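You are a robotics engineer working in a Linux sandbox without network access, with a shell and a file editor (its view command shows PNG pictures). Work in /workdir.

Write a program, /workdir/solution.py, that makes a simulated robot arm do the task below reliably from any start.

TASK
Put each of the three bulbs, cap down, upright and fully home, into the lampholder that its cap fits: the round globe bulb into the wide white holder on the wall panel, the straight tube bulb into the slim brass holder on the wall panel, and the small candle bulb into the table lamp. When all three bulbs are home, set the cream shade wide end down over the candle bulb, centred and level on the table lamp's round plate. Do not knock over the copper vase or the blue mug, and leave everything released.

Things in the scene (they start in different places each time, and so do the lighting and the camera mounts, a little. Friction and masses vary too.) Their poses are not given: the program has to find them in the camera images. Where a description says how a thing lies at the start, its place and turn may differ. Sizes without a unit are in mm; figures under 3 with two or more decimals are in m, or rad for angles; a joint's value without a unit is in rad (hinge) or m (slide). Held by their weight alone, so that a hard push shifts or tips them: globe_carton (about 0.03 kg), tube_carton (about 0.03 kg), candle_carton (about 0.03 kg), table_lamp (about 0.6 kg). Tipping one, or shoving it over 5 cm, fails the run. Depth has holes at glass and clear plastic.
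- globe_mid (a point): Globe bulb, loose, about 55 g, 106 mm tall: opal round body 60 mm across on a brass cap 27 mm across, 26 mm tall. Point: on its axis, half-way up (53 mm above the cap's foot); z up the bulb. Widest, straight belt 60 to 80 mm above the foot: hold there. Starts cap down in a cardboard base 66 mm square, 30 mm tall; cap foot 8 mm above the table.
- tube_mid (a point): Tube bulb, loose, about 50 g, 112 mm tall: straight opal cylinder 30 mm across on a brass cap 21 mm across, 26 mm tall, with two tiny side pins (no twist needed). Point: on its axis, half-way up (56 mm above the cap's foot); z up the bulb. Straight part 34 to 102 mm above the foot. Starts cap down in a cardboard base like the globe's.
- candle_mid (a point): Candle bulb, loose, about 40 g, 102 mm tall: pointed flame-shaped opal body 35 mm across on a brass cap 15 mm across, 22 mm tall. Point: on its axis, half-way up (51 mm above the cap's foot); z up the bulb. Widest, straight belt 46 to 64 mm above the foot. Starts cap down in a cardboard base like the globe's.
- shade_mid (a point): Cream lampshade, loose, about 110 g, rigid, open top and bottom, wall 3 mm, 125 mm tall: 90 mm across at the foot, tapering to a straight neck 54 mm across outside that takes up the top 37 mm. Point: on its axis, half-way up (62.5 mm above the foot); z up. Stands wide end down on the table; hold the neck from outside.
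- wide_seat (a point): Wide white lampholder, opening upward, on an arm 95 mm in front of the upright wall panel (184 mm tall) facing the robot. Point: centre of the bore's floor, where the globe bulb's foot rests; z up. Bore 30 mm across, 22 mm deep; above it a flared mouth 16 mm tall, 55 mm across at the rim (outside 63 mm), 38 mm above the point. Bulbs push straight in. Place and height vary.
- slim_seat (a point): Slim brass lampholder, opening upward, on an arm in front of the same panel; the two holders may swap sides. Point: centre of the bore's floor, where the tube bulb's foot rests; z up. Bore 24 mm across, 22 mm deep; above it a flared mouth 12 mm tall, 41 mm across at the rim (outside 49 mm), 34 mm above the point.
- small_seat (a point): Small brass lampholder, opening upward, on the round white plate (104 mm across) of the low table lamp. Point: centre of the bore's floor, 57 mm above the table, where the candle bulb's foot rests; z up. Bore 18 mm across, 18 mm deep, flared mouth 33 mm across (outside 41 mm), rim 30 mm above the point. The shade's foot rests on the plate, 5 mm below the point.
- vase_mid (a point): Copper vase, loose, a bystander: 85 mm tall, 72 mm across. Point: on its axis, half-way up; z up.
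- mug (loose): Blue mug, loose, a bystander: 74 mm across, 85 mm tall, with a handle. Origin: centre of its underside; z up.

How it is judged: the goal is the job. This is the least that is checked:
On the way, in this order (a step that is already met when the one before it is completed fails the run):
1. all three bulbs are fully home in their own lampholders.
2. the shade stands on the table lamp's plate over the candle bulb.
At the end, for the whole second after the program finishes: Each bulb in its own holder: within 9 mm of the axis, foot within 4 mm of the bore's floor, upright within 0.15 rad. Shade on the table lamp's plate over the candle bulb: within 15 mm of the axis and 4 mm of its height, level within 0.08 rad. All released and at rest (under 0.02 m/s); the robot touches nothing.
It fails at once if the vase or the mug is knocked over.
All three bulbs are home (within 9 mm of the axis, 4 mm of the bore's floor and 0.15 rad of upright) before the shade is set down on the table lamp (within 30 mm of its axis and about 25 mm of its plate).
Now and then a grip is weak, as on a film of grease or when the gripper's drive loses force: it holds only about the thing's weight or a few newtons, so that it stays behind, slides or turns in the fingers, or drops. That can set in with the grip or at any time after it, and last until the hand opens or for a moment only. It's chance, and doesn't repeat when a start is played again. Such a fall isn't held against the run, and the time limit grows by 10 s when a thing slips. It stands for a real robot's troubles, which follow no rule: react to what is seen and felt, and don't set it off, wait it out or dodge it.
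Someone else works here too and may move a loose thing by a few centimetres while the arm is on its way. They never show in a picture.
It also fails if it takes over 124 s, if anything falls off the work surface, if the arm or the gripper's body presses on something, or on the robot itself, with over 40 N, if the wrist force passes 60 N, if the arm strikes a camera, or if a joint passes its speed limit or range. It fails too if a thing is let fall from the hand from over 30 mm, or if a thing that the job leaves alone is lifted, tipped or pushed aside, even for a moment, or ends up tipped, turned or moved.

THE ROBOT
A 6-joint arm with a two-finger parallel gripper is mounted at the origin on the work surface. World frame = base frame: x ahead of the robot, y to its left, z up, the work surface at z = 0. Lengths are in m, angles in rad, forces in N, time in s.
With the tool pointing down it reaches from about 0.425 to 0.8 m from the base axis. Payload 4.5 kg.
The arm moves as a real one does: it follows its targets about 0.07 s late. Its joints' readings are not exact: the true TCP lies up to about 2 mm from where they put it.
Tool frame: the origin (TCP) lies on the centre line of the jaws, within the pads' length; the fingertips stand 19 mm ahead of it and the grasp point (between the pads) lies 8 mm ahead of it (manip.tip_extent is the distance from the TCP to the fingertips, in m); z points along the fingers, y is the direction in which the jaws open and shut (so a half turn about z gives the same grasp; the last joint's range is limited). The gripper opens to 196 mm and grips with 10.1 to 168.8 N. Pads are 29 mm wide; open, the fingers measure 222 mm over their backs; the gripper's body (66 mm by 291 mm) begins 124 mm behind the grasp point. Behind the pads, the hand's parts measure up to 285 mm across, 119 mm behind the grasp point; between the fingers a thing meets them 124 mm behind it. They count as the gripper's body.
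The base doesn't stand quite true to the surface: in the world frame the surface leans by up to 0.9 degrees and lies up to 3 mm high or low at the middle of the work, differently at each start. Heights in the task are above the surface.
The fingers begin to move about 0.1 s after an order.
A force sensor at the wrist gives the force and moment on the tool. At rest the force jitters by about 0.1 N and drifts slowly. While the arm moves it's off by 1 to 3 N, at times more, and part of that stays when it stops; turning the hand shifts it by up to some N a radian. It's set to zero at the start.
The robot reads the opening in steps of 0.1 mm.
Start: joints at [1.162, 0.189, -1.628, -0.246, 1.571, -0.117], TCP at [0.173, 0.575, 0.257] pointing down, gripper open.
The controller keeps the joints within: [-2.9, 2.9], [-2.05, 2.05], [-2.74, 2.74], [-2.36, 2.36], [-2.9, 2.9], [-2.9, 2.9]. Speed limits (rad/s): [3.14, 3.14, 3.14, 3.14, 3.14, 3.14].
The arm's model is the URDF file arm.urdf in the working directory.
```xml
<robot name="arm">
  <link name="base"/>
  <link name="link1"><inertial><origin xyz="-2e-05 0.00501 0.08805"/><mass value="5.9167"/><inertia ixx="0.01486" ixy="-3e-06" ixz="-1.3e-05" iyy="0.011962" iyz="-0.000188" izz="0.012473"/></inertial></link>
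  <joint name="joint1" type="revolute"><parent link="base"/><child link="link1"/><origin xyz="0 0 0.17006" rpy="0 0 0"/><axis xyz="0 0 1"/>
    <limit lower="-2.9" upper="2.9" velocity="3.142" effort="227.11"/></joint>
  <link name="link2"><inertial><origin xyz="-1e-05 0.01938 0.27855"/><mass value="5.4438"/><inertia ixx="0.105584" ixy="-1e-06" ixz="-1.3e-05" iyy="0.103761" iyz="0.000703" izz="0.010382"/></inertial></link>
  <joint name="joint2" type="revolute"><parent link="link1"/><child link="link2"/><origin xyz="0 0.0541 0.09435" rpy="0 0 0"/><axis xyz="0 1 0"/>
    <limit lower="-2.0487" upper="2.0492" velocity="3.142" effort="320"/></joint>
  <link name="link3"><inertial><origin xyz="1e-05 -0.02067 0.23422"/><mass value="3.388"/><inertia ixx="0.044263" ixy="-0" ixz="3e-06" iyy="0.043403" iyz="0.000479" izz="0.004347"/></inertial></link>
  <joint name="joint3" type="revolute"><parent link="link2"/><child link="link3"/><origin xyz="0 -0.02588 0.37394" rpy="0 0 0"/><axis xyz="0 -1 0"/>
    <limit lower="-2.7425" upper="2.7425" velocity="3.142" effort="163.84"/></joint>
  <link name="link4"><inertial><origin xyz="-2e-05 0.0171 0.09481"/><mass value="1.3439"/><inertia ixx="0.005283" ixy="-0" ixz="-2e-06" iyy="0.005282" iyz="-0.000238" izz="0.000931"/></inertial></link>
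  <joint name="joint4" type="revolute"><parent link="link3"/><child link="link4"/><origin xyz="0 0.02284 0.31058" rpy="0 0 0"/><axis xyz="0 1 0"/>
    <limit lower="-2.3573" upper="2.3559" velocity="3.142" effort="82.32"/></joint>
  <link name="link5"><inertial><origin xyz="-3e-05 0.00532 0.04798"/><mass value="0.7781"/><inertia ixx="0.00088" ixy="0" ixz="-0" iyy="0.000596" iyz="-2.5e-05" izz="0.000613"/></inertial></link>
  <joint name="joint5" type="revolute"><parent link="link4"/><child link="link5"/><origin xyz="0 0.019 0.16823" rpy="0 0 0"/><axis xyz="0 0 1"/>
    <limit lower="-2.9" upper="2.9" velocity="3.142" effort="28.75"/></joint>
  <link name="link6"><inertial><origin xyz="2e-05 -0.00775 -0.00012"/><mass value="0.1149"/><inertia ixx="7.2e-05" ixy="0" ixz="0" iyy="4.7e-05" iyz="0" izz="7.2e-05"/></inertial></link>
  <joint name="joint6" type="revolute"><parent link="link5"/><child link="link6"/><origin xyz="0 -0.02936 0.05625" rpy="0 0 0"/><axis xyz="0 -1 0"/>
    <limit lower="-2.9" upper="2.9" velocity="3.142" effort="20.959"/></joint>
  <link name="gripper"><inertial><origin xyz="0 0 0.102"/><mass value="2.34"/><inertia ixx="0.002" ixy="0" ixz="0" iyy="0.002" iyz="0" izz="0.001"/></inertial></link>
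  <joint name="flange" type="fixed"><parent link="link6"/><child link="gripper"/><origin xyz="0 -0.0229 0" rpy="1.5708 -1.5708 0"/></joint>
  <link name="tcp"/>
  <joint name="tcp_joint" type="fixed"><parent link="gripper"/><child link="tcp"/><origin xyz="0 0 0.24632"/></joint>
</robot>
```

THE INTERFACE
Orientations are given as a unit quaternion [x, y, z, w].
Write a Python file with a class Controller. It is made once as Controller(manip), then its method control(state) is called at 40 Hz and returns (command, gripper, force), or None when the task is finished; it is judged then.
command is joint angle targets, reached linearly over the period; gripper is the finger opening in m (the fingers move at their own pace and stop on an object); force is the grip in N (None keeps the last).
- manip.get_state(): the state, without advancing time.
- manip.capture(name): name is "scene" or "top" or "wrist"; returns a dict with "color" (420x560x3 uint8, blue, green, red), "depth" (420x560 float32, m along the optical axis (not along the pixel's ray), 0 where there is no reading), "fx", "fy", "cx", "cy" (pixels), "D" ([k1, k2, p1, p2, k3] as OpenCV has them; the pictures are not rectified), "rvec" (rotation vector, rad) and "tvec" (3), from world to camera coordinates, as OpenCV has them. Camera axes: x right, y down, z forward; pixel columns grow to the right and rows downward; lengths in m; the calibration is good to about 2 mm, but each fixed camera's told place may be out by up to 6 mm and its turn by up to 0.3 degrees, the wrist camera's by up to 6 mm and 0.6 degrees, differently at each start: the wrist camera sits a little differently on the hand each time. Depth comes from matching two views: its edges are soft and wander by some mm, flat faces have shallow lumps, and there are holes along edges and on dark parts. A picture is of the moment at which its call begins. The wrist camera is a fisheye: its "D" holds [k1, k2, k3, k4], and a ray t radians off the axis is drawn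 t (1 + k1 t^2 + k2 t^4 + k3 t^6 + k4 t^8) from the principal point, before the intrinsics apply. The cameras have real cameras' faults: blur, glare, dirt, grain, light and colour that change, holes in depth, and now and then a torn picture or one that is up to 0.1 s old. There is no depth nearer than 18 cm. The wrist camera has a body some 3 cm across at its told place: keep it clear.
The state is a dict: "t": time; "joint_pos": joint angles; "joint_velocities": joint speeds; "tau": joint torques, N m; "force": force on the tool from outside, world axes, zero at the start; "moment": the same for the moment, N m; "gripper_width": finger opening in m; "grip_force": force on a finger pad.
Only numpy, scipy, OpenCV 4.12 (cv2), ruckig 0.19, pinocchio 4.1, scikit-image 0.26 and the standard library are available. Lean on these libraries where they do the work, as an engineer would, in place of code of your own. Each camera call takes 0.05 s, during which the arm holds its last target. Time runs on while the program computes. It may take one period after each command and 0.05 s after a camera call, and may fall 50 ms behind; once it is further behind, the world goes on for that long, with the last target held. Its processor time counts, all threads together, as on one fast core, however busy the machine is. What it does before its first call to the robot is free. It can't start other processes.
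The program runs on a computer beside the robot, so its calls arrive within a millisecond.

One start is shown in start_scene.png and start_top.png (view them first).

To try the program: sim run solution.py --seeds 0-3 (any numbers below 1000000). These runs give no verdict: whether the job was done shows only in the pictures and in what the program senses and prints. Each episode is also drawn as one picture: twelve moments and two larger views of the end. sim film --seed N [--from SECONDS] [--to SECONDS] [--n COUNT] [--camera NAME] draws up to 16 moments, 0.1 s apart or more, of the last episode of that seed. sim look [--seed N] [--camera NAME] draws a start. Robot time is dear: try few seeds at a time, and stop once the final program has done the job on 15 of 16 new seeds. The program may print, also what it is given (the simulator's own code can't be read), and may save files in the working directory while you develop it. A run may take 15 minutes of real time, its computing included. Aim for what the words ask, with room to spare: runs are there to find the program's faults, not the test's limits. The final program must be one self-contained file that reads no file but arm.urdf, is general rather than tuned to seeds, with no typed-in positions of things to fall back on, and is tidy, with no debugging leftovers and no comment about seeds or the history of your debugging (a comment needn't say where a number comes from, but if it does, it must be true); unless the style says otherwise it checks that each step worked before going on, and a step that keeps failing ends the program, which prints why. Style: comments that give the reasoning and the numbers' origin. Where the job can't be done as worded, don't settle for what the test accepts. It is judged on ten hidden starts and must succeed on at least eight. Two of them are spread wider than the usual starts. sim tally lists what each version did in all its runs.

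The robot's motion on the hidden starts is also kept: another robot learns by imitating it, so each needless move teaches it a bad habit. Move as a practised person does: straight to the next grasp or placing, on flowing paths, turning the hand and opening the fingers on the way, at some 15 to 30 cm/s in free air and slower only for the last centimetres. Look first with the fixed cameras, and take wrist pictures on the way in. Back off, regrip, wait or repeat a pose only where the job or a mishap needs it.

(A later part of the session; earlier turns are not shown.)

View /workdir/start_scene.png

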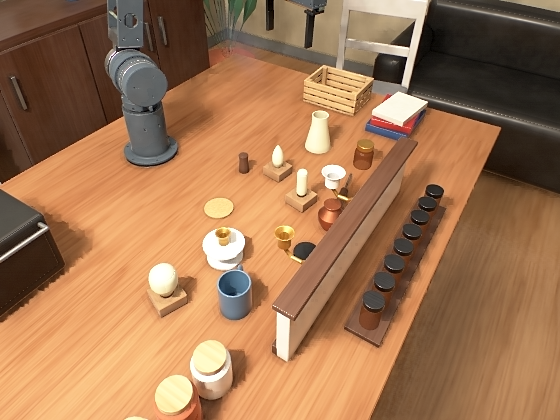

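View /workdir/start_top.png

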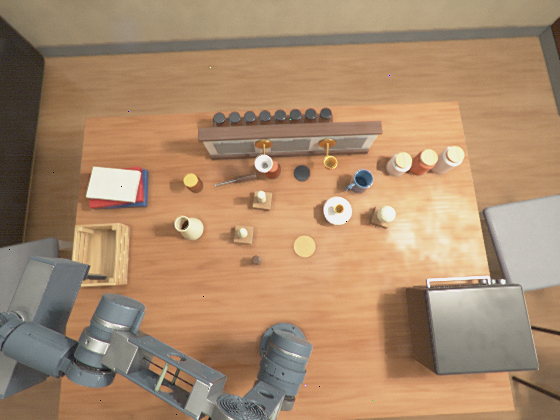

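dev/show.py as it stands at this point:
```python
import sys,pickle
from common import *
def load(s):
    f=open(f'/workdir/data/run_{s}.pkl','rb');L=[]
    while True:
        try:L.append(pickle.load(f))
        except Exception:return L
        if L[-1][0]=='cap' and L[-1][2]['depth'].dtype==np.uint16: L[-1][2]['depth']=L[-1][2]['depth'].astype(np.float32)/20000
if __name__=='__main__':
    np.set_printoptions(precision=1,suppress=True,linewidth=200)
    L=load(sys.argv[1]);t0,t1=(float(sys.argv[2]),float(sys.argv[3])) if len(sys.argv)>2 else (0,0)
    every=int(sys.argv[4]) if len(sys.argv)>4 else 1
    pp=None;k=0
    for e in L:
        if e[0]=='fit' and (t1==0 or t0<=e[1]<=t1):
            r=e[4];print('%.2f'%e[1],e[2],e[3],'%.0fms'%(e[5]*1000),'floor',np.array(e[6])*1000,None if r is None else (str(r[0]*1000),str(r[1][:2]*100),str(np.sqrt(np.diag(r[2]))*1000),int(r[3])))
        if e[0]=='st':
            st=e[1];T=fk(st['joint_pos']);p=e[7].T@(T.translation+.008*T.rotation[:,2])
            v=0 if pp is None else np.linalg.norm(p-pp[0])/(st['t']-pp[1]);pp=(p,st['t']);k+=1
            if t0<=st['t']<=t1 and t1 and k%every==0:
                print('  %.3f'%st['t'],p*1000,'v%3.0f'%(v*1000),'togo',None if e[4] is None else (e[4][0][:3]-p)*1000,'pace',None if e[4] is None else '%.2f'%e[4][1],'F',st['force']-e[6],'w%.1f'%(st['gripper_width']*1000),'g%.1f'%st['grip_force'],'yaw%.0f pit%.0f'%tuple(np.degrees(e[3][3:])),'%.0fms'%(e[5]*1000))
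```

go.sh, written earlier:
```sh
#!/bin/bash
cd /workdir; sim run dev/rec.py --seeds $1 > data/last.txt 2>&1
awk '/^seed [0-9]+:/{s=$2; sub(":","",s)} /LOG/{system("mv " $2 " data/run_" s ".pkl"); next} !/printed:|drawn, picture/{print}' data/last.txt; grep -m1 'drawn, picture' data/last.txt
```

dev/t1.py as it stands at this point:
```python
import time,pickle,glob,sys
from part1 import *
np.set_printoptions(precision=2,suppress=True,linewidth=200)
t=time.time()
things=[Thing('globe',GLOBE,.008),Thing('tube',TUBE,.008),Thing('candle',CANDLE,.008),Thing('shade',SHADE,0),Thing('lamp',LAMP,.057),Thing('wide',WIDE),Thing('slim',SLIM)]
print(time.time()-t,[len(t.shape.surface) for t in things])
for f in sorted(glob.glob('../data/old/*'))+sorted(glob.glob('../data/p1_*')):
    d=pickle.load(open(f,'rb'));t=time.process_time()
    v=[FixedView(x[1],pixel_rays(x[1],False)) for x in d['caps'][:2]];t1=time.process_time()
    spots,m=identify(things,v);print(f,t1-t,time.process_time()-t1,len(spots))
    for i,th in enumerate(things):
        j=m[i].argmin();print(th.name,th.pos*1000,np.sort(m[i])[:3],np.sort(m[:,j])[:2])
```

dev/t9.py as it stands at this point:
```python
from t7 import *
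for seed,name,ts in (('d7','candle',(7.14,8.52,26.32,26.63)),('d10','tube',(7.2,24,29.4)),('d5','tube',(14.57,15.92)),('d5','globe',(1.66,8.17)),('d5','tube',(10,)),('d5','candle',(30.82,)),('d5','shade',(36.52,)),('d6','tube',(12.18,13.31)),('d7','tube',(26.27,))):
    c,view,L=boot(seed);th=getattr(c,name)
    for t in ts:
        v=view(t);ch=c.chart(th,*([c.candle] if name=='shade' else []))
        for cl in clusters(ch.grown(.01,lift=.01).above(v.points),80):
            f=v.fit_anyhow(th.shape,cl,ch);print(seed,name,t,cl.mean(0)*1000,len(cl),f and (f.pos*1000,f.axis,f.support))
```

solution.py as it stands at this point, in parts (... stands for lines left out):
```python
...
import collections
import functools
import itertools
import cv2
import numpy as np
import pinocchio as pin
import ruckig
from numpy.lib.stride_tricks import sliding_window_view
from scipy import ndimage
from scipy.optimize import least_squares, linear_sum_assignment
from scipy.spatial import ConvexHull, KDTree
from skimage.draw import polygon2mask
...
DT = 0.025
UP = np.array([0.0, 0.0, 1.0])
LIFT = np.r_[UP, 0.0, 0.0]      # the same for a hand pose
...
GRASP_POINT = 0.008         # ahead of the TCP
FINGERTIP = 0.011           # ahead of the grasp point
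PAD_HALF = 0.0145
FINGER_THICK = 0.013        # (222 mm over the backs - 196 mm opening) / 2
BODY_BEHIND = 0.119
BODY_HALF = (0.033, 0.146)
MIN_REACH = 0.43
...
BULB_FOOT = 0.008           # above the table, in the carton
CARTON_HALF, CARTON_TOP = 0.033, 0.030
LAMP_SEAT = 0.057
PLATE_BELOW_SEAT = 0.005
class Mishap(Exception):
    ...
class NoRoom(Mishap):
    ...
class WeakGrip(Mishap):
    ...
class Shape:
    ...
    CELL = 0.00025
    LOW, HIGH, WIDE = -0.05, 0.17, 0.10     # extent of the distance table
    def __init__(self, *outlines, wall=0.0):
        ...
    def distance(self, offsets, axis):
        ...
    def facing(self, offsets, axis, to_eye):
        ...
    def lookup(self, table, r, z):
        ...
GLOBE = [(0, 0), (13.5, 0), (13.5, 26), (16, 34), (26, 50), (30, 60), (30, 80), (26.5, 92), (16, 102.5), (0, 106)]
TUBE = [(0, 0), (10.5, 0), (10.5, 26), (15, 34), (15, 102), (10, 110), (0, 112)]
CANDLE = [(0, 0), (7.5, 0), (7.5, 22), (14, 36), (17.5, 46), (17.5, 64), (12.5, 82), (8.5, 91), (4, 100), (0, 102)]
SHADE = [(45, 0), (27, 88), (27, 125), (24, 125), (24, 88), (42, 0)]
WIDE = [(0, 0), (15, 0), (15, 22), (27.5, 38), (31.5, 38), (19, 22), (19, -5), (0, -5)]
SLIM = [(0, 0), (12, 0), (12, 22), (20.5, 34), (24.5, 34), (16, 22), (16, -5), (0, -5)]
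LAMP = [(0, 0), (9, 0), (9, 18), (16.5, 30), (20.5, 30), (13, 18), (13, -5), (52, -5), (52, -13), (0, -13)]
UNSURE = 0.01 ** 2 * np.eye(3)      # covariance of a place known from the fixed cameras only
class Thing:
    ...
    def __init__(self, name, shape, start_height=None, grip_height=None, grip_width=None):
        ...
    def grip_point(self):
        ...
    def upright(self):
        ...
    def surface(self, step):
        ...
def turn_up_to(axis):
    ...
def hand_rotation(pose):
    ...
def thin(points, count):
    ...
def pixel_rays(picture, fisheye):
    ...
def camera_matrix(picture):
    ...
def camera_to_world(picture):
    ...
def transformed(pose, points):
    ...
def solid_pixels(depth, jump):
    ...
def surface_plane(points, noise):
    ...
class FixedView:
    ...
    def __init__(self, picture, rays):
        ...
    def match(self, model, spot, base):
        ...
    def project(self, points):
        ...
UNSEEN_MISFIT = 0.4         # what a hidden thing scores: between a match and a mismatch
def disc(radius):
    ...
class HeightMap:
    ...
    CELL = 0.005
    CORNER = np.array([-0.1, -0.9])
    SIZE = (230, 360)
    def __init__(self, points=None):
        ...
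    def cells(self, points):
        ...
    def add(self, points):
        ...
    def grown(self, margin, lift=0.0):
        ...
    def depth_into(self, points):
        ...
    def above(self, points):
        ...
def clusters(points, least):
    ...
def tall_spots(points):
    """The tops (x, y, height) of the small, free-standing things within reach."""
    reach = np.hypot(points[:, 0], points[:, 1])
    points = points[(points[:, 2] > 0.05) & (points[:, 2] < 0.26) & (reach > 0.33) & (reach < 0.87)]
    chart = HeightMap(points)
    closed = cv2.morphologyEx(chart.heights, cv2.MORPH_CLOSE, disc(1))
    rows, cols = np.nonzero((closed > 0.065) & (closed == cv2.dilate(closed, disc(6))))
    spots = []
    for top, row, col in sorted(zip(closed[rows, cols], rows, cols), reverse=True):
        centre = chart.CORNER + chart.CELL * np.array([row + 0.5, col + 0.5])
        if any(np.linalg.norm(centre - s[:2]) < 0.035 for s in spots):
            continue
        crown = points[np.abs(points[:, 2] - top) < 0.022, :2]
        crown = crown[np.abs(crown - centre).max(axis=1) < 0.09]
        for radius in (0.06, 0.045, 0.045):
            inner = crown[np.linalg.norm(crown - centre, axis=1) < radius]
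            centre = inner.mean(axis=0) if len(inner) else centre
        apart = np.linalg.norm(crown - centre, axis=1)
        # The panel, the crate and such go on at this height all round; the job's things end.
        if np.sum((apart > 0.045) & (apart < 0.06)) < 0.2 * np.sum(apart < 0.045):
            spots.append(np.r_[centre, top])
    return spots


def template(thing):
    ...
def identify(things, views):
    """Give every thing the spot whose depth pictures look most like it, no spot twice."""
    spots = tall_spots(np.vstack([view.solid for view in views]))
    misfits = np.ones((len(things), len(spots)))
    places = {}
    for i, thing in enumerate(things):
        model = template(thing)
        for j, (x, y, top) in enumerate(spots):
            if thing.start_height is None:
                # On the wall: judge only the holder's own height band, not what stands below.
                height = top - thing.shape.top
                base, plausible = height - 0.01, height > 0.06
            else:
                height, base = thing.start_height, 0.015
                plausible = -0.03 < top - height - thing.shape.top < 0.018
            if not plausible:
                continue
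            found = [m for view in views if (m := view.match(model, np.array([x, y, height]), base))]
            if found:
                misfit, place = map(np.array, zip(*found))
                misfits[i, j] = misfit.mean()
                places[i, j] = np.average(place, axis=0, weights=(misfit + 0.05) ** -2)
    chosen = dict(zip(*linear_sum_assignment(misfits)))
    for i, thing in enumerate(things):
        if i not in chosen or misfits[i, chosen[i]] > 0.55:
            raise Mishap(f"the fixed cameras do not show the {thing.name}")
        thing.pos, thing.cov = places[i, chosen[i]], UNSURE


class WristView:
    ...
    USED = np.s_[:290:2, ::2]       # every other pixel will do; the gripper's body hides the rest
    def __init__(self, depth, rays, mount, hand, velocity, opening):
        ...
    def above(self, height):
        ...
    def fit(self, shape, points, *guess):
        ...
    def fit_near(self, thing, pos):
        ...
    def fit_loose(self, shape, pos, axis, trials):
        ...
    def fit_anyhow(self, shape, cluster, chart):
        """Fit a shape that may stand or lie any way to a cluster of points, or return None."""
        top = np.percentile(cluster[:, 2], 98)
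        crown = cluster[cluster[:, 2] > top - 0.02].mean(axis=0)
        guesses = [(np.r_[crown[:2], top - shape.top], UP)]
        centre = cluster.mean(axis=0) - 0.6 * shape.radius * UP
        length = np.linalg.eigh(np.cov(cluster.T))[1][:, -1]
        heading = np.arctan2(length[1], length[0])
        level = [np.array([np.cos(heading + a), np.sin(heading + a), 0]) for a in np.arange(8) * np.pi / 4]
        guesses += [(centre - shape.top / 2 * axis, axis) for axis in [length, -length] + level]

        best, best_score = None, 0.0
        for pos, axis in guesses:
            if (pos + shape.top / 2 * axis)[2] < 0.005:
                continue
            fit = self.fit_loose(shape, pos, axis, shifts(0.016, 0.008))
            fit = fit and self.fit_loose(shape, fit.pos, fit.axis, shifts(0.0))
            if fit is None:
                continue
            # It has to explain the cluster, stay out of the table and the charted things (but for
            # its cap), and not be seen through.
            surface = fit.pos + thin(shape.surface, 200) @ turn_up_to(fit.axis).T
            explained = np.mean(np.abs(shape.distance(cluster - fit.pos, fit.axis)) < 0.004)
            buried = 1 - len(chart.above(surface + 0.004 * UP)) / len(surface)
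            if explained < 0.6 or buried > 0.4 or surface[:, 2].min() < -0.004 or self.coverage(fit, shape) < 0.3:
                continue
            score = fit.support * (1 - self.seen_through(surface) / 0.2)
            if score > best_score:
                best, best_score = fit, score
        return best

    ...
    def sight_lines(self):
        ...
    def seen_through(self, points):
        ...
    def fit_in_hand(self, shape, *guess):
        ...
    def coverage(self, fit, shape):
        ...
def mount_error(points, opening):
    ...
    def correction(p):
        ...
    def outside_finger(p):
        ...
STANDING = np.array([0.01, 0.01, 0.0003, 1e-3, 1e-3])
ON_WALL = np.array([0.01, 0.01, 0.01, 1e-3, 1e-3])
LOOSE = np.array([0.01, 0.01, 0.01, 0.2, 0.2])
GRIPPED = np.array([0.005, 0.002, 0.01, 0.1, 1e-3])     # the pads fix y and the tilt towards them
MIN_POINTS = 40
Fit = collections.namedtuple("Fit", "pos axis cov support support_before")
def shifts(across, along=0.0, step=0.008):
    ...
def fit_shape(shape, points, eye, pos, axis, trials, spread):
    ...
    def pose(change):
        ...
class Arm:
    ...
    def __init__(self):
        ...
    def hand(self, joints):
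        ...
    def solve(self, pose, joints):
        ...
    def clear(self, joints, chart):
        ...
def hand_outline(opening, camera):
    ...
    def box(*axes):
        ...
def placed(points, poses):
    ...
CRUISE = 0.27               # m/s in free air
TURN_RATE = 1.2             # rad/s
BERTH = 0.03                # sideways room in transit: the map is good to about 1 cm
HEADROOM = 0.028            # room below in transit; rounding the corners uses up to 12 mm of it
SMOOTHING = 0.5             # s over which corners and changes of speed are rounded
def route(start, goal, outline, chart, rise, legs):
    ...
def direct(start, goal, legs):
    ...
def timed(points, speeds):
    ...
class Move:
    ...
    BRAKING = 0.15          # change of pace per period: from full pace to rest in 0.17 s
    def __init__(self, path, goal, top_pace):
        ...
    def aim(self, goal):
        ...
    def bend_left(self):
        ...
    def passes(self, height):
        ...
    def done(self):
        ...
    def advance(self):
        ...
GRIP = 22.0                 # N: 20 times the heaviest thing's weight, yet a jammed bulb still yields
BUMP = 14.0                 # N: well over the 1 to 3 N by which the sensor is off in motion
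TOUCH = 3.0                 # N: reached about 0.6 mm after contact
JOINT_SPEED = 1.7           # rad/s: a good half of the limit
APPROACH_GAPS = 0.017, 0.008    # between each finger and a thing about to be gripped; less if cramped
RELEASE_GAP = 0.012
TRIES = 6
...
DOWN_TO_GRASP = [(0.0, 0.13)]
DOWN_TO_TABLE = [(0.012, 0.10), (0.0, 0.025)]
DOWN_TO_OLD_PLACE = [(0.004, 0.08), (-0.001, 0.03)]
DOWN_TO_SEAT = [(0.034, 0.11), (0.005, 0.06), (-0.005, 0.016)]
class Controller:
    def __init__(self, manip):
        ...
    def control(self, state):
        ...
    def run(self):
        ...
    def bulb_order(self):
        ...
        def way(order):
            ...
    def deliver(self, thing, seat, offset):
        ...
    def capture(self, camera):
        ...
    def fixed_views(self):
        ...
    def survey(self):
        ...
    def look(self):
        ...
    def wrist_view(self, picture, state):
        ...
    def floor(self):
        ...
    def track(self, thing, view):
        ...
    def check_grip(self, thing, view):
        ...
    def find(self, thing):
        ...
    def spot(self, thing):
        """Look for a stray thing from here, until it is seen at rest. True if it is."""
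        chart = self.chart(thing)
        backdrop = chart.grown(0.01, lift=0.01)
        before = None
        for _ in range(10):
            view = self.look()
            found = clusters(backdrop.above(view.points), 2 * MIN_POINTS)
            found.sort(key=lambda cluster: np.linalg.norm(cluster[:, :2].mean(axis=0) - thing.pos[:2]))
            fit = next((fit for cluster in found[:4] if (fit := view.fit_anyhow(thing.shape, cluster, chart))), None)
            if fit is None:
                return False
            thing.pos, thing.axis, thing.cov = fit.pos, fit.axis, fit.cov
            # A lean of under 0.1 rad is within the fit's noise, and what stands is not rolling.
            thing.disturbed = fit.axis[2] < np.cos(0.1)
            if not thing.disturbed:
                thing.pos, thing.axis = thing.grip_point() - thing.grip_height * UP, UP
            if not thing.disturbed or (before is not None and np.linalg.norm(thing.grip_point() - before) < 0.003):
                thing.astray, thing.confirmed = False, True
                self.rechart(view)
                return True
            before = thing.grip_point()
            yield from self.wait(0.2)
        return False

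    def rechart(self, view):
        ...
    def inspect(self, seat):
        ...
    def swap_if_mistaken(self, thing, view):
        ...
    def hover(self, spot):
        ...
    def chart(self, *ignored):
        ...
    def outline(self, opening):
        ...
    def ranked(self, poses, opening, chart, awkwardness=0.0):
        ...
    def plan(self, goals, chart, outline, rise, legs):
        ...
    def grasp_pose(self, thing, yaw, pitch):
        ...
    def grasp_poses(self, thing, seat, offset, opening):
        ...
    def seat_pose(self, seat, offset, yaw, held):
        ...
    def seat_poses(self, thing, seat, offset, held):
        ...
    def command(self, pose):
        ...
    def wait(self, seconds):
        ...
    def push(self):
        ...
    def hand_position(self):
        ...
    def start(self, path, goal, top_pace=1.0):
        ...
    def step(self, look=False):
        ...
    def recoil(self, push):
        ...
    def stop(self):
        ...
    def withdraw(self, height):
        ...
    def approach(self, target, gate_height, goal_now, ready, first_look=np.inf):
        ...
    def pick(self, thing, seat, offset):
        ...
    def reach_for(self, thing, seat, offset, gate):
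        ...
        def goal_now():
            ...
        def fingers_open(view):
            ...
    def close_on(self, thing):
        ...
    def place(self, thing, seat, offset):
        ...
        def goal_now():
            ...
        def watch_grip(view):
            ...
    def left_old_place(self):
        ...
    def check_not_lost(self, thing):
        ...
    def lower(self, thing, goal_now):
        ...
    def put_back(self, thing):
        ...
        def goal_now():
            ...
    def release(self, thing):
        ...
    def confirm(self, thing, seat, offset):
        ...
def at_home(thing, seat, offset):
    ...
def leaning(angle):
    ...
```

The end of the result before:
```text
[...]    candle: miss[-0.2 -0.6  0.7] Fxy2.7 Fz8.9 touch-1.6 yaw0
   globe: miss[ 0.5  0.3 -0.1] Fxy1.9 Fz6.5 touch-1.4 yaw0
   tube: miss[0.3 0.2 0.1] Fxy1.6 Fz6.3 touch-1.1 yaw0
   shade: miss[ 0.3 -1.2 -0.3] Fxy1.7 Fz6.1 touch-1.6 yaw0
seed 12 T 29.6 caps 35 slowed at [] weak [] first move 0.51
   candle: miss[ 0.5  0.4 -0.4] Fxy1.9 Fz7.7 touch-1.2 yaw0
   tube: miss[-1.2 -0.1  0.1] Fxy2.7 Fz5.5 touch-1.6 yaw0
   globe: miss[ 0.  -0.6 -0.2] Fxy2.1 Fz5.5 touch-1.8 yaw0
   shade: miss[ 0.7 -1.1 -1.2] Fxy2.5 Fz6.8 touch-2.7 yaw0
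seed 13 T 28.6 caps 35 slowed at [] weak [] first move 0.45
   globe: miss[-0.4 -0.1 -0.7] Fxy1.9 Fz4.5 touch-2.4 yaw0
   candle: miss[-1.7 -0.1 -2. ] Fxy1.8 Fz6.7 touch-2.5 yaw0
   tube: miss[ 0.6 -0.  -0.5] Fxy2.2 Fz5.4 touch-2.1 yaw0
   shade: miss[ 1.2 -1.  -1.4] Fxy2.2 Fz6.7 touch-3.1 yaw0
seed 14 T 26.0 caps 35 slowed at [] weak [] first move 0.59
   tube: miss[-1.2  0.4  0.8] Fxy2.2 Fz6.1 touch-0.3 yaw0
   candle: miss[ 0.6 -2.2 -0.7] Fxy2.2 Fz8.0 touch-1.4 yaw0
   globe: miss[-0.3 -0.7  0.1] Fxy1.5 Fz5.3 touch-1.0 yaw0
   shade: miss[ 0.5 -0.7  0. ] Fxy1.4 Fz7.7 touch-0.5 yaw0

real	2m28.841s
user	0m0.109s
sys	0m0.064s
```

```bash
cd /workdir; python3 - <<'E'
exec(open('dev/ed.py').read())
between("            # It has to explain the cluster, stay out","            score = fit.support *",'''            # It has to explain the cluster. Unless it stands, it has to lie on the table or on a
            # carton, and outside the charted things. And the camera must not see through it.
            surface = fit.pos + thin(shape.surface, 200) @ turn_up_to(fit.axis).T
            explained = np.mean(np.abs(shape.distance(cluster - fit.pos, fit.axis)) < 0.004)
            lowest = surface[:, 2].min()
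            lies = fit.axis[2] > -0.4 and lowest < CARTON_TOP and len(chart.above(surface + 0.004 * UP)) > 0.7 * len(surface)
            if explained < 0.6 or lowest < -0.004 or not (lies or fit.axis[2] > 0.8) or self.coverage(fit, shape) < 0.3:
                continue
''')
rep("        chart = self.chart(thing)\n        backdrop = chart.grown(0.01, lift=0.01)","        chart = self.chart(thing).grown(0.005)\n        backdrop = chart.grown(0.005, lift=0.01)")
save()
E
sed -i 's/f=v.fit_anyhow(th.shape,cl,ch)/f=v.fit_anyhow(th.shape,cl,ch.grown(.005))/' dev/t9.py
cat > dev/t10.py <<'E'
import sys,os,glob,pickle,warnings;os.chdir('/workdir')
from show import load
src=open('solution.py').read()
src=src.replace("        # The panel, the crate and such","        DBG.append((centre,top,np.sum((apart > 0.045) & (apart < 0.06))/max(1,np.sum(apart < 0.045))))\n        # The panel")
src=src.replace("    chosen = dict(zip(","    OUT[:]=[spots,misfits]\n    chosen = dict(zip(")
DBG=[];OUT=[];exec(src)
np.set_printoptions(precision=2,suppress=True,linewidth=220)
c=Controller(None);rng=np.random.default_rng(0)
D=[(f[-8:],[x[1] for x in pickle.load(open(f,'rb'))['caps'][:2]]) for f in sorted(glob.glob('data/old/*'))]
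for f in sorted(glob.glob('data/run_[0-9]*'),key=lambda f:int(f[9:-4])): D.append((f[9:-4],[e[2] for e in load(f[9:-4]) if e[0]=='cap'][:2]))
def holes(p):
    p=dict(p);n=cv2.GaussianBlur(rng.normal(size=(420,560)),(0,0),2);p['depth']=np.where(n>np.percentile(n,72),0,p['depth']).astype(np.float32);return p
for n,pics in D:
    R=[pixel_rays(p,False) for p in pics];V=[FixedView(p,r) for p,r in zip(pics,R)];DBG.clear();identify(c.things,V);s,m=OUT
    t=linear_sum_assignment(m)[1];best=m[range(7),t].sum();mar=[]
    for i in range(7):
        k=m.copy();k[i,t[i]]=9;a,b=linear_sum_assignment(k);mar.append(k[a,b].sum()-best)
    P=np.array([th.pos for th in c.things]);ring=[min(DBG,key=lambda d:np.linalg.norm(d[0]-s[j][:2]))[2] for j in t]
    dtop=np.array([(s[j][2]-th.pos[2]-th.shape.top)*1000 for j,th in zip(t,c.things)]);out=[];fit=m[range(7),t]
    for name,W in (('top',V[:1]),('scene',V[1:]),('holes',[FixedView(holes(p),r) for p,r in zip(pics,R)])):
        try: identify(c.things,W);e=np.linalg.norm(np.array([th.pos for th in c.things])-P,axis=1);out.append(f'{name}:{e.max()*1000:.0f}'+('' if e.max()<.03 else c.things[e.argmax()].name[:4]))
        except Mishap as x: out.append(name+':'+str(x)[-10:])
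    print(n,'fit%.2f'%fit.max(),'margin',np.array(mar),'ring',np.array(ring)[[0,3,4,5,6]],'dtop',dtop[:5].round(),*out)
E
cd dev; OMP_NUM_THREADS=1 python3 t9.py | grep -v None; OMP_NUM_THREADS=1 python3 t10.py
```

```text
d7 candle 7.14 [389.9   10.94  19.38] 92 (array([404.4 ,  25.05,   5.12]), array([-0.72, -0.63,  0.29]), np.int64(94))
d7 candle 8.52 [384.65   3.74  24.22] 181 (array([404.88,  27.89,   5.35]), array([-0.72, -0.64,  0.25]), np.int64(190))
d7 candle 26.32 [682.45  81.32 183.88] 614 (array([705.35,  92.81, 140.96]), array([-0.49,  0.01,  0.87]), np.int64(523))
d7 candle 26.32 [671.73 -97.65 221.9 ] 389 (array([ 654.83, -105.05,  149.07]), array([0.09, 0.09, 0.99]), np.int64(310))
d7 candle 26.63 [682.13  81.27 185.13] 600 (array([707.26,  94.63, 141.05]), array([-0.52, -0.02,  0.85]), np.int64(524))
d7 candle 26.63 [671.71 -97.47 222.56] 397 (array([ 653.73, -103.79,  148.13]), array([0.11, 0.06, 0.99]), np.int64(320))
d10 tube 24 [442.65  74.95  30.43] 370 (array([471.99, 127.06,   9.25]), array([-0.51, -0.85,  0.14]), np.int64(565))
d10 tube 29.4 [445.2   80.87  28.62] 834 (array([470.94, 125.52,   9.64]), array([-0.5 , -0.86,  0.13]), np.int64(1039))
d5 tube 15.92 [ 511.71 -223.79   31.24] 398 (array([ 575.53, -203.72,    9.46]), array([-0.94, -0.3 ,  0.13]), np.int64(529))
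d5 globe 1.66 [469.16 400.9  100.25] 649 (array([473.41, 397.82,   8.03]), array([-0.01, -0.06,  1.  ]), np.int64(604))
d5 globe 8.17 [683.31 100.79 209.68] 575 (array([664.96, 101.69, 121.9 ]), array([-0.04, -0.03,  1.  ]), np.int64(550))
d5 tube 10 [ 459.6  -170.27  102.11] 104 (array([ 447.84, -176.11,    8.22]), array([0.02, 0.  , 1.  ]), np.int64(104))
d5 candle 30.82 [482.03  54.37 130.98] 269 (array([467.88,  56.19,  55.78]), array([0.04, 0.02, 1.  ]), np.int64(269))
d5 shade 36.52 [491.06  60.47 123.53] 1050 (array([470.51,  55.61,  52.3 ]), array([-0.01,  0.01,  1.  ]), np.int64(573))
d6 tube 13.31 [577.68  46.19  29.55] 396 (array([530.83,   9.25,  10.4 ]), array([0.77, 0.62, 0.12]), np.int64(402))
d7 tube 26.27 [679.96  79.81 191.22] 533 (array([681.35,  97.73,  97.83]), array([-0.05, -0.08,  1.  ]), np.int64(502))
d7 tube 26.27 [672.05 -97.81 221.6 ] 387 (array([662.13, -99.28, 125.81]), array([-0.,  0.,  1.]), np.int64(382))
1249.pkl fit0.22 margin [0.22 0.2  0.16 0.17 0.22 0.3  0.31] ring [0. 0. 0. 0. 0.] dtop [  7.   4. -13.  -4.   0.] top:8 scene:8 holes:3
1247.pkl fit0.21 margin [0.21 0.17 0.21 0.15 0.16 0.14 0.29] ring [0.   0.   0.   0.   0.01] dtop [ 4.  0. -6. -5.  0.] top:9 scene:4 holes:3
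2 fit0.21 margin [0.19 0.17 0.17 0.16 0.21 0.29 0.32] ring [0.   0.01 0.01 0.   0.  ] dtop [ 4. -1. -3. -7.  0.] top:7 scene:6 holes:2
3 fit0.20 margin [0.18 0.21 0.19 0.16 0.25 0.16 0.29] ring [0. 0. 0. 0. 0.] dtop [  3.   5. -10.  -3.   0.] top:5 scene:2 holes:2
4 fit0.23 margin [0.19 0.17 0.19 0.14 0.16 0.16 0.28] ring [0. 0. 0. 0. 0.] dtop [ 2. -3. -4. -4. -0.] top:7 scene:9 holes:4
5 fit0.22 margin [0.2  0.19 0.18 0.14 0.25 0.21 0.28] ring [0.   0.02 0.   0.   0.  ] dtop [ 5.  2. -7. -5.  0.] top:5 scene:5 holes:5
6 fit0.27 margin [0.17 0.17 0.17 0.15 0.23 0.06 0.35] ring [0.   0.02 0.   0.   0.  ] dtop [ 1. -0. -5. -3. -0.] top:468shad scene:6 holes:2
7 fit0.24 margin [0.21 0.23 0.16 0.17 0.17 0.25 0.34] ring [0.   0.02 0.   0.   0.  ] dtop [ 6.  2. -4. -4.  0.] top:9 scene:3 holes:3
8 fit0.25 margin [0.19 0.21 0.15 0.12 0.24 0.14 0.31] ring [0.   0.01 0.   0.   0.  ] dtop [ 3. -0. -5. -7.  0.] top:6 scene:6 holes:3
9 fit0.22 margin [0.18 0.17 0.19 0.18 0.02 0.14 0.  ] ring [0.   0.02 0.01 0.   0.04] dtop [ 4.  4. -8. -4.  0.] top:9 scene:9 holes:2
10 fit0.19 margin [0.19 0.21 0.21 0.17 0.26 0.13 0.31] ring [0.   0.04 0.   0.   0.  ] dtop [ 2.  3. -5. -8.  0.] top:5 scene:6 holes:3
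11 fit0.20 margin [0.16 0.18 0.18 0.14 0.18 0.22 0.31] ring [0.   0.02 0.   0.   0.  ] dtop [ 6. -1. -7. -6.  0.] top:5 scene:3 holes:2
12 fit0.23 margin [0.18 0.13 0.13 0.15 0.14 0.18 0.3 ] ring [0.   0.01 0.   0.   0.  ] dtop [ 4.  1. -7. -7.  0.] top:7 scene:9 holes:3
13 fit0.22 margin [0.19 0.17 0.17 0.12 0.24 0.1  0.32] ring [0.   0.   0.   0.01 0.  ] dtop [ 4. -0. -4. -5.  0.] top:7 scene:4 holes:3
14 fit0.22 margin [0.21 0.19 0.19 0.16 0.2  0.18 0.28] ring [0.   0.02 0.   0.   0.  ] dtop [ 0. -0. -5. -5. -0.] top:9 scene:4 holes:2
```

```bash
cd /workdir && wc -l solution.py && sed -n 1,520p solution.py
```

```bash
cd /workdir && sed -n 520,960p solution.py
```

```bash
cd /workdir && sed -n 960,1400p solution.py
```

```bash
cd /workdir && cat dev/t10.py; cat dev/t7.py; cat dev/go.sh; cat dev/summ.py; cat dev/inj.py; cat dev/inj.json; sim tally
```

```text
1430 solution.py
"""Put three bulbs into their lampholders, then the shade on the table lamp.

Everything is found in depth pictures, because the colour pictures can be all but black.
The fixed cameras say what is where, to about a centimetre. The wrist camera refines that
on the way in to under a millimetre, which the bores need (1.5 mm of play on each side).
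The wrist force guides the last millimetres.

Frames. Positions are in the table frame: the base frame, tilted so that z is normal to the
surface. A thing's z is its height above the surface. The hand frame sits at the grasp point,
with x towards the wrist camera and z back towards the wrist. The jaws always open
horizontally, so a hand pose is five numbers: x, y, z, yaw and pitch (0 points straight down).
"""
import collections
import functools
import itertools

import cv2
import numpy as np
import pinocchio as pin
import ruckig
from numpy.lib.stride_tricks import sliding_window_view
from scipy import ndimage
from scipy.optimize import least_squares, linear_sum_assignment
from scipy.spatial import ConvexHull, KDTree
from skimage.draw import polygon2mask

cv2.setNumThreads(1)        # every thread's time counts

DT = 0.025
UP = np.array([0.0, 0.0, 1.0])
LIFT = np.r_[UP, 0.0, 0.0]      # the same for a hand pose

# The hand, from its description.
GRASP_POINT = 0.008         # ahead of the TCP
FINGERTIP = 0.011           # ahead of the grasp point
PAD_HALF = 0.0145
FINGER_THICK = 0.013        # (222 mm over the backs - 196 mm opening) / 2
BODY_BEHIND = 0.119
BODY_HALF = (0.033, 0.146)
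MIN_REACH = 0.43

# The things, from their description.
BULB_FOOT = 0.008           # above the table, in the carton
CARTON_HALF, CARTON_TOP = 0.033, 0.030
LAMP_SEAT = 0.057
PLATE_BELOW_SEAT = 0.005


class Mishap(Exception):
    """A step went wrong. Another try may mend it; if none does, the program ends."""


class NoRoom(Mishap):
    """No hand pose has room and can be reached. Trying again at once would not help."""


class WeakGrip(Mishap):
    """The grip gave way while the thing was still over the place it was taken from."""


# ---------------------------------------------------------------- shapes

class Shape:
    """A solid of revolution, given by outlines of (radius, height) in mm."""

    CELL = 0.00025
    LOW, HIGH, WIDE = -0.05, 0.17, 0.10     # extent of the distance table

    def __init__(self, *outlines, wall=0.0):
        outlines = [np.array(o) / 1000 for o in outlines]
        self.radius, self.top = np.vstack(outlines).max(axis=0)
        self.hole = np.vstack(outlines)[:, 0].min()     # radius of a way right through
        self.wall = wall                                # thickness, if it is thin-walled
        r, z = np.meshgrid(np.arange(0, self.WIDE, self.CELL), np.arange(self.LOW, self.HIGH, self.CELL))
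        inside = np.zeros(r.shape, bool)
        for outline in outlines:
            inside |= polygon2mask(r.shape, (outline[:, ::-1] - (self.LOW, 0)) / self.CELL)
        self.table = self.CELL * (ndimage.distance_transform_edt(~inside) - ndimage.distance_transform_edt(inside))
        self.slopes = np.gradient(ndimage.gaussian_filter(self.table, 3), self.CELL)
        # Surface points 2 mm apart: closer than the fixed cameras' pixels (3 mm).
        rings = [np.linspace(a, b, int(np.linalg.norm(b - a) / 0.002) + 2)
                 for o in outlines for a, b in zip(o, o[1:])]
        self.surface = np.vstack([
            np.c_[r * np.cos(turn), r * np.sin(turn), np.full(len(turn), z)]
            for r, z in np.vstack(rings) for turn in [np.linspace(0, 2 * np.pi, int(r * np.pi / 0.001) + 2)]])

    def distance(self, offsets, axis):
        """Signed distance to the surface of points given relative to the foot."""
        z = offsets @ axis
        r = np.sqrt(np.maximum(np.einsum("...i,...i", offsets, offsets) - z * z, 0))
        return self.lookup(self.table, r, z)

    def facing(self, offsets, axis, to_eye):
        """Signed distance to the surface that the camera can see, and that surface's normal.

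        A point nearer to the back of a thin wall is referred to its front. Otherwise the shape
        would fit just as well one wall's thickness away.
        """
        z = offsets @ axis
        radial = offsets - z[:, None] * axis
        r = np.linalg.norm(radial, axis=1) + 1e-9
        distance, along, outward = (self.lookup(table, r, z) for table in (self.table, *self.slopes))
        normals = along[:, None] * axis + (outward / r)[:, None] * radial
        normals /= np.linalg.norm(normals, axis=1, keepdims=True) + 1e-9
        if self.wall:
            back = np.einsum("ij,ij->i", normals, to_eye) < -0.05
            distance[back], normals[back] = -self.wall - distance[back], -normals[back]
        return distance, normals

    def lookup(self, table, r, z):
        return ndimage.map_coordinates(table, [(z - self.LOW) / self.CELL, r / self.CELL], order=1, mode="nearest")


# Caps, belts, bores and rims are as described. The curves between them, and the holders'
# outsides, are estimates that agree with the wrist camera's depth to about 1 mm where seen.
GLOBE = [(0, 0), (13.5, 0), (13.5, 26), (16, 34), (26, 50), (30, 60), (30, 80), (26.5, 92), (16, 102.5), (0, 106)]
TUBE = [(0, 0), (10.5, 0), (10.5, 26), (15, 34), (15, 102), (10, 110), (0, 112)]
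CANDLE = [(0, 0), (7.5, 0), (7.5, 22), (14, 36), (17.5, 46), (17.5, 64), (12.5, 82), (8.5, 91), (4, 100), (0, 102)]
SHADE = [(45, 0), (27, 88), (27, 125), (24, 125), (24, 88), (42, 0)]
WIDE = [(0, 0), (15, 0), (15, 22), (27.5, 38), (31.5, 38), (19, 22), (19, -5), (0, -5)]
SLIM = [(0, 0), (12, 0), (12, 22), (20.5, 34), (24.5, 34), (16, 22), (16, -5), (0, -5)]
LAMP = [(0, 0), (9, 0), (9, 18), (16.5, 30), (20.5, 30), (13, 18), (13, -5), (52, -5), (52, -13), (0, -13)]


UNSURE = 0.01 ** 2 * np.eye(3)      # covariance of a place known from the fixed cameras only


class Thing:
    """A thing's shape and the belief about its pose: foot (or bore floor) and axis."""

    def __init__(self, name, shape, start_height=None, grip_height=None, grip_width=None):
        self.name = name
        self.shape = shape
        self.start_height = start_height    # None for the wall holders, whose height varies
        self.grip_height = grip_height
        self.grip_width = grip_width
        self.pos = None
        self.axis = UP
        self.cov = UNSURE
        self.height_known = start_height is not None
        self.confirmed = False              # by the wrist camera
        self.astray = False                 # it has to be looked for
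        self.disturbed = False              # it has strayed, and may lean or lie

    def grip_point(self):
        return self.pos + self.grip_height * self.axis

    def upright(self):
        return self.axis[2] > np.cos(0.15)

    def surface(self, step):
        return self.pos + self.shape.surface[::step] @ turn_up_to(self.axis).T


def turn_up_to(axis):
    return pin.Quaternion.FromTwoVectors(UP, np.asarray(axis, float)).matrix()


def hand_rotation(pose):
    cy, sy, cp, sp = np.cos(pose[3]), np.sin(pose[3]), np.cos(pose[4]), np.sin(pose[4])
    return np.array([[cy * cp, -sy, cy * sp], [sy * cp, cy, sy * sp], [-sp, 0, cp]])


def thin(points, count):
    return points[::len(points) // count + 1]


# ---------------------------------------------------------------- seeing

def pixel_rays(picture, fisheye):
    """Each pixel's ray at unit depth, undistorted on a coarse grid to save time."""
    step = 5
    rows, cols = picture["depth"].shape
    grid = np.mgrid[0:rows + step:step, 0:cols + step:step][::-1].transpose(1, 2, 0).astype(float)
    undistort = cv2.fisheye.undistortPoints if fisheye else cv2.undistortPoints
    coarse = undistort(grid.reshape(-1, 1, 2), camera_matrix(picture), np.asarray(picture["D"], float))
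    v, u = np.mgrid[0:rows, 0:cols].astype(np.float32) / step
    fine = cv2.remap(coarse.reshape(grid.shape).astype(np.float32), u, v, cv2.INTER_LINEAR)
    return np.dstack([fine, np.ones((rows, cols), np.float32)])


def camera_matrix(picture):
    return np.array([[picture["fx"], 0, picture["cx"]], [0, picture["fy"], picture["cy"]], [0, 0, 1]])


def camera_to_world(picture):
    rotation = cv2.Rodrigues(np.asarray(picture["rvec"], float))[0]
    return pin.SE3(rotation, np.asarray(picture["tvec"], float)).inverse()


def transformed(pose, points):
    return points @ pose.rotation.T.astype(np.float32) + pose.translation.astype(np.float32)


def solid_pixels(depth, jump):
    """Pixels with a reading and no depth step beside them: soft edges hang in mid-air."""
    square = np.ones((3, 3), np.uint8)
    nearest = cv2.erode(np.where(depth > 0, depth, np.float32(9)), square)
    return (depth > 0) & (cv2.dilate(depth, square) - nearest < jump)


def surface_plane(points, noise):
    """The work surface among the points, as its normal and one point, or None."""
    points = thin(points[np.abs(points[:, 2]) < 0.045], 3000).astype(float)
    if len(points) < 300:
        return None
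    centre = np.median(points, axis=0)
    basis = np.c_[points[:, :2] - centre[:2], np.ones(len(points))]
    plane = np.array([0, 0, centre[2]])
    for band in (0.015, 0.008, 3 * noise, 2.5 * noise, 2 * noise):
        near = np.abs(points[:, 2] - basis @ plane) < band
        plane = np.linalg.lstsq(basis[near], points[near, 2], rcond=None)[0]
    normal = np.array([-plane[0], -plane[1], 1])
    return normal / np.linalg.norm(normal), np.r_[centre[:2], plane[2]]


class FixedView:
    """A fixed camera's depth picture, levelled on the surface that it shows."""

    def __init__(self, picture, rays):
        self.picture = picture
        depth = picture["depth"]
        local = rays * depth[..., None]
        told = camera_to_world(picture)
        sample = transformed(told, local[::4, ::4][depth[::4, ::4] > 0])
        plane = surface_plane(sample[np.hypot(sample[:, 0] - 0.45, sample[:, 1]) < 0.45], noise=0.003)
        if plane is None:
            raise Mishap("a fixed camera does not show the work surface")
        self.normal, on_plane = plane
        level = turn_up_to(self.normal).T
        self.pose = pin.SE3(level, -UP * (level @ on_plane)[2]) * told
        self.points = transformed(self.pose, local)
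        self.valid = depth > 0
        self.solid = self.points[solid_pixels(depth, 0.06)]

    def match(self, model, spot, base):
        """Compare the heights above `base` with those a model standing at `spot` would give.

        Returns the misfit (0 for the same, 1 for nothing in common) and the model's best place.
        """
        slide, halo, blur = 4, 3, 0.9       # pixels: camera error, free rim, edge softness
        pixels, metres_per_pixel = self.project(model + spot)
        corner = pixels.min(axis=0) - halo - 2
        size = pixels.max(axis=0) + halo + 3 - corner
        (u0, v0), (u1, v1) = corner - slide, corner + size + slide
        if min(u0, v0) < 0 or u1 > self.valid.shape[1] or v1 > self.valid.shape[0]:
            return None
        drawn = np.zeros(size[::-1], np.float32)
        np.maximum.at(drawn, tuple((pixels - corner).T[::-1]), (model[:, 2] + spot[2]).astype(np.float32))
        region = cv2.dilate(drawn, disc(halo)) > base
        drawn = (drawn + cv2.erode(drawn, disc(1))) / 2     # rounding to pixels fattened it by half a pixel
        drawn = np.maximum(cv2.GaussianBlur(drawn, (0, 0), blur) - base, 0)[region]

        # Other things count as unknown where they stand in front, as background elsewhere.
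        points = self.points[v0:v1, u0:u1]
        offset = points[..., :2] - spot[:2]
        foreign = np.linalg.norm(offset, axis=-1) > np.abs(model[:, 0]).max() + 0.025
        in_front = offset @ (self.pose.translation[:2] - spot[:2]) > 0
        known = self.valid[v0:v1, u0:u1] & ~(foreign & in_front & (points[..., 2] > base + 0.015))
        seen = np.where(foreign, 0, np.maximum(points[..., 2] - base, 0)) * known
        seen, known = (sliding_window_view(a, region.shape)[:, :, region] for a in (seen, known))
        expected = known * drawn
        hidden = 1 - expected.sum(-1) / drawn.sum()
        misfit = np.abs(seen - expected).sum(-1) / (np.maximum(seen, expected).sum(-1) + 1e-6)
        misfit += hidden * (UNSEEN_MISFIT - np.minimum(misfit, UNSEEN_MISFIT))
        row, col = np.unravel_index(misfit.argmin(), misfit.shape)
        return misfit[row, col], spot + np.r_[metres_per_pixel @ (col - slide, row - slide), 0]

    def project(self, points):
        """Pixels of a compact group of points, and the level motion that one pixel stands for."""
        to_camera = self.pose.inverse()
        centre = points.mean(axis=0)
        probes = transformed(to_camera, centre + np.array([[0, 0, 0], [0.01, 0, 0], [0, 0.01, 0], [0, 0, 0.01]]))
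        uv = cv2.projectPoints(probes, np.zeros(3), np.zeros(3), camera_matrix(self.picture),
                               np.asarray(self.picture["D"], float))[0][:, 0]
        slope = (uv[1:] - uv[0]) / 0.01
        return np.rint(uv[0] + (points - centre) @ slope).astype(int), np.linalg.inv(slope[:2].T)


UNSEEN_MISFIT = 0.4         # what a hidden thing scores: between a match and a mismatch


def disc(radius):
    return cv2.getStructuringElement(cv2.MORPH_ELLIPSE, (2 * radius + 1, 2 * radius + 1))


class HeightMap:
    """The tallest point over each 5 mm cell of the table."""

    CELL = 0.005
    CORNER = np.array([-0.1, -0.9])
    SIZE = (230, 360)

    def __init__(self, points=None):
        self.heights = np.zeros(self.SIZE, np.float32)
        if points is not None:
            self.add(points)

    def cells(self, points):
        index = ((points[..., :2] - self.CORNER) / self.CELL).astype(int)
        return tuple(np.clip(index[..., k], 0, self.SIZE[k] - 1) for k in (0, 1))

    def add(self, points):
        np.maximum.at(self.heights, self.cells(points), points[:, 2].astype(np.float32))

    def grown(self, margin, lift=0.0):
        result = HeightMap()
        result.heights = cv2.dilate(self.heights, disc(round(margin / self.CELL))) + np.float32(lift)
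        return result

    def depth_into(self, points):
        """How far each set of points would have to rise to be clear."""
        return (self.heights[self.cells(points)] - points[..., 2]).max(axis=-1)

    def above(self, points):
        return points[points[:, 2] > self.heights[self.cells(points)]]


def clusters(points, least):
    """Groups of points that touch when seen from above, the largest first."""
    chart = HeightMap(points)
    labels = ndimage.label(chart.grown(chart.CELL).heights > 0)[0][chart.cells(points)]
    counts = np.bincount(labels, minlength=1)
    return [points[labels == label] for label in np.argsort(-counts) if counts[label] >= least]


def tall_spots(points):
    """The tops (x, y, height) of the small, free-standing things within reach."""
    reach = np.hypot(points[:, 0], points[:, 1])
    points = points[(points[:, 2] > 0.05) & (points[:, 2] < 0.26) & (reach > 0.33) & (reach < 0.87)]
    chart = HeightMap(points)
    closed = cv2.morphologyEx(chart.heights, cv2.MORPH_CLOSE, disc(1))
    rows, cols = np.nonzero((closed > 0.065) & (closed == cv2.dilate(closed, disc(6))))
    spots = []
    for top, row, col in sorted(zip(closed[rows, cols], rows, cols), reverse=True):
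        centre = chart.CORNER + chart.CELL * np.array([row + 0.5, col + 0.5])
        if any(np.linalg.norm(centre - s[:2]) < 0.035 for s in spots):
            continue
        crown = points[np.abs(points[:, 2] - top) < 0.022, :2]
        crown = crown[np.abs(crown - centre).max(axis=1) < 0.09]
        for radius in (0.06, 0.045, 0.045):
            inner = crown[np.linalg.norm(crown - centre, axis=1) < radius]
            centre = inner.mean(axis=0) if len(inner) else centre
        apart = np.linalg.norm(crown - centre, axis=1)
        # The panel, the crate and such go on at this height all round; the job's things end.
        if np.sum((apart > 0.045) & (apart < 0.06)) < 0.2 * np.sum(apart < 0.045):
            spots.append(np.r_[centre, top])
    return spots


def template(thing):
    """A thing's surface points as it starts. A carton's turn is unknown, so it is drawn round."""
    if thing.start_height != BULB_FOOT:
        return thing.shape.surface
    xy = np.mgrid[-0.04:0.04:0.002, -0.04:0.04:0.002].reshape(2, -1).T
    xy = xy[np.linalg.norm(xy, axis=1) < CARTON_HALF * 2 / np.sqrt(np.pi)]
    return np.vstack([thing.shape.surface, np.c_[xy, np.full(len(xy), CARTON_TOP - BULB_FOOT)]])


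def identify(things, views):
    """Give every thing the spot whose depth pictures look most like it, no spot twice."""
    spots = tall_spots(np.vstack([view.solid for view in views]))
    misfits = np.ones((len(things), len(spots)))
    places = {}
    for i, thing in enumerate(things):
        model = template(thing)
        for j, (x, y, top) in enumerate(spots):
            if thing.start_height is None:
                # On the wall: judge only the holder's own height band, not what stands below.
                height = top - thing.shape.top
                base, plausible = height - 0.01, height > 0.06
            else:
                height, base = thing.start_height, 0.015
                plausible = -0.03 < top - height - thing.shape.top < 0.018
            if not plausible:
                continue
            found = [m for view in views if (m := view.match(model, np.array([x, y, height]), base))]
            if found:
                misfit, place = map(np.array, zip(*found))
                misfits[i, j] = misfit.mean()
                places[i, j] = np.average(place, axis=0, weights=(misfit + 0.05) ** -2)
    chosen = dict(zip(*linear_sum_assignment(misfits)))
    for i, thing in enumerate(things):
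        if i not in chosen or misfits[i, chosen[i]] > 0.55:
            raise Mishap(f"the fixed cameras do not show the {thing.name}")
        thing.pos, thing.cov = places[i, chosen[i]], UNSURE


class WristView:
    """A wrist depth picture, as points in the hand frame and as heights above the table."""

    USED = np.s_[:290:2, ::2]       # every other pixel will do; the gripper's body hides the rest

    def __init__(self, depth, rays, mount, hand, velocity, opening):
        solid = solid_pixels(depth, 0.014)[self.USED]
        self.in_hand = transformed(mount, (rays[self.USED] * depth[self.USED][..., None])[solid])
        self.eye = mount.translation
        self.ray_step = rays[210, 282, 0] - rays[210, 280, 0]
        self.velocity = velocity
        x, y, z = self.in_hand.T
        beside = np.abs(y) - opening / 2
        finger = (np.abs(x) < PAD_HALF + 0.008) & (beside > -0.003) & (beside < 0.03) & (z > -FINGERTIP - 0.012)
        self.in_hand = self.in_hand[~finger]

        # The fingers pin the camera down at the hand. What is left is a small turn about the
        # hand, which shows as a lean of the table.
        plane = surface_plane(transformed(hand, self.in_hand[::12]), noise=0.001)
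        self.floor, self.hand, self.points = None, hand, self.in_hand[:0]
        if plane is not None and plane[0][2] > np.cos(0.04):
            level = turn_up_to(plane[0]).T
            self.floor = hand.translation[2] + (level @ (plane[1] - hand.translation))[2]
            self.hand = pin.SE3(level @ hand.rotation, hand.translation - self.floor * UP)
            self.points = transformed(self.hand, self.in_hand)

    def above(self, height):
        return self.points[self.points[:, 2] > height]

    def fit(self, shape, points, *guess):
        """Fit a shape to some of the points, in the table frame."""
        return fit_shape(shape, points, self.hand.act(self.eye), *guess)

    def fit_near(self, thing, pos):
        """Fit a thing near a place, allowing for what is unknown about it."""
        if thing.disturbed:
            return self.fit_loose(thing.shape, pos, thing.axis, shifts(0.024))
        # Leave out what it stands on or in: only the upper part of a bulb shows, for one.
        points = self.above(pos[2] + (0.04 if thing.grip_height else -0.012))
        # Anything on the table may have been moved by a few centimetres. Half a flared mouth fits
        # as well higher and further back, so a holder's height, once known, is kept.
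        trials = shifts(0.016 if thing.start_height is None else 0.056, 0.0 if thing.height_known else 0.016)
        return self.fit(thing.shape, points, pos, thing.axis, trials, STANDING if thing.height_known else ON_WALL)

    def fit_loose(self, shape, pos, axis, trials):
        """Fit a shape with its tilt free. If it stands, its foot may be in a holder (38 mm deep)."""
        lowest = pos[2] + 0.042 if axis[2] > 0.8 else 0.006
        return self.fit(shape, self.above(lowest), pos, axis, trials, LOOSE)

    def fit_anyhow(self, shape, cluster, chart):
        """Fit a shape that may stand or lie any way to a cluster of points, or return None."""
        top = np.percentile(cluster[:, 2], 98)
        crown = cluster[cluster[:, 2] > top - 0.02].mean(axis=0)
        guesses = [(np.r_[crown[:2], top - shape.top], UP)]
        centre = cluster.mean(axis=0) - 0.6 * shape.radius * UP
        length = np.linalg.eigh(np.cov(cluster.T))[1][:, -1]
        heading = np.arctan2(length[1], length[0])
        level = [np.array([np.cos(heading + a), np.sin(heading + a), 0]) for a in np.arange(8) * np.pi / 4]
        guesses += [(centre - shape.top / 2 * axis, axis) for axis in [length, -length] + level]

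        best, best_score = None, 0.0
        for pos, axis in guesses:
            if (pos + shape.top / 2 * axis)[2] < 0.005:
                continue
            fit = self.fit_loose(shape, pos, axis, shifts(0.016, 0.008))
            fit = fit and self.fit_loose(shape, fit.pos, fit.axis, shifts(0.0))
            if fit is None:
                continue
            # It has to explain the cluster. Unless it stands, it has to lie on the table or on a
            # carton, and outside the charted things. And the camera must not see through it.
            surface = fit.pos + thin(shape.surface, 200) @ turn_up_to(fit.axis).T
            explained = np.mean(np.abs(shape.distance(cluster - fit.pos, fit.axis)) < 0.004)
            lowest = surface[:, 2].min()
            lies = fit.axis[2] > -0.4 and lowest < CARTON_TOP and len(chart.above(surface + 0.004 * UP)) > 0.7 * len(surface)
            if explained < 0.6 or lowest < -0.004 or not (lies or fit.axis[2] > 0.8) or self.coverage(fit, shape) < 0.3:
                continue
            score = fit.support * (1 - self.seen_through(surface) / 0.2)
            if score > best_score:
                best, best_score = fit, score
        return best

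    @functools.cached_property
    def sight_lines(self):
        lines = self.points - self.hand.act(self.eye)
        ranges = np.linalg.norm(lines, axis=1)
        return KDTree(lines / ranges[:, None], balanced_tree=False), ranges

    def seen_through(self, points):
        """The share of supposed surface points behind which the camera sees something else."""
        tree, ranges = self.sight_lines
        lines = points - self.hand.act(self.eye)
        expected = np.linalg.norm(lines, axis=1)
        gap, nearest = tree.query(lines / expected[:, None])
        return np.mean((gap < self.ray_step) & (ranges[nearest] > expected + 0.008))

    def fit_in_hand(self, shape, *guess):
        """Fit a carried shape in the hand frame, leaving out the table and the cartons."""
        points = self.in_hand if self.floor is None else self.in_hand[self.points[:, 2] > CARTON_TOP + 0.006]
        return fit_shape(shape, points, self.eye, *guess)

    def coverage(self, fit, shape):
        """The area that a fit's points cover, as a share of the shape's cross-section."""
        spacing = self.ray_step * np.linalg.norm(fit.pos + shape.top / 2 * fit.axis - self.hand.act(self.eye))
        return fit.support * spacing ** 2 / (np.pi * (shape.radius ** 2 - shape.hole ** 2))


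def mount_error(points, opening):
    """How to shift and turn hand-frame points so that the fingers lie where they really are.

    The camera sees each finger's inner face and front face, and both are known planes.
    """
    x, y, z = points.T
    points = points[(np.abs(z - 0.015) < 0.018) & (np.abs(np.abs(y) - opening / 2) < 0.015) & (np.abs(x) < 0.03)]
    if min(np.sum(points[:, 1] > 0), np.sum(points[:, 1] < 0)) < 60:
        raise Mishap("the wrist camera does not show the fingers")

    def correction(p):
        return pin.SE3(pin.exp3(p[2] * UP), np.array([p[0], p[1], 0]))

    def outside_finger(p):
        x, y, _ = (points @ correction(p).rotation.T + correction(p).translation).T
        return np.maximum(x - PAD_HALF, opening / 2 + p[3] - np.abs(y))

    guess = np.array([PAD_HALF - np.percentile(points[:, 0], 92), 0, 0, 0])
    for scale in (0.003, 0.0005):
        guess = least_squares(outside_finger, guess, loss="cauchy", f_scale=scale, x_scale=0.001).x
    return correction(guess)


# How far a fit may stray in x, y, z and its two tilts.
STANDING = np.array([0.01, 0.01, 0.0003, 1e-3, 1e-3])
ON_WALL = np.array([0.01, 0.01, 0.01, 1e-3, 1e-3])
```

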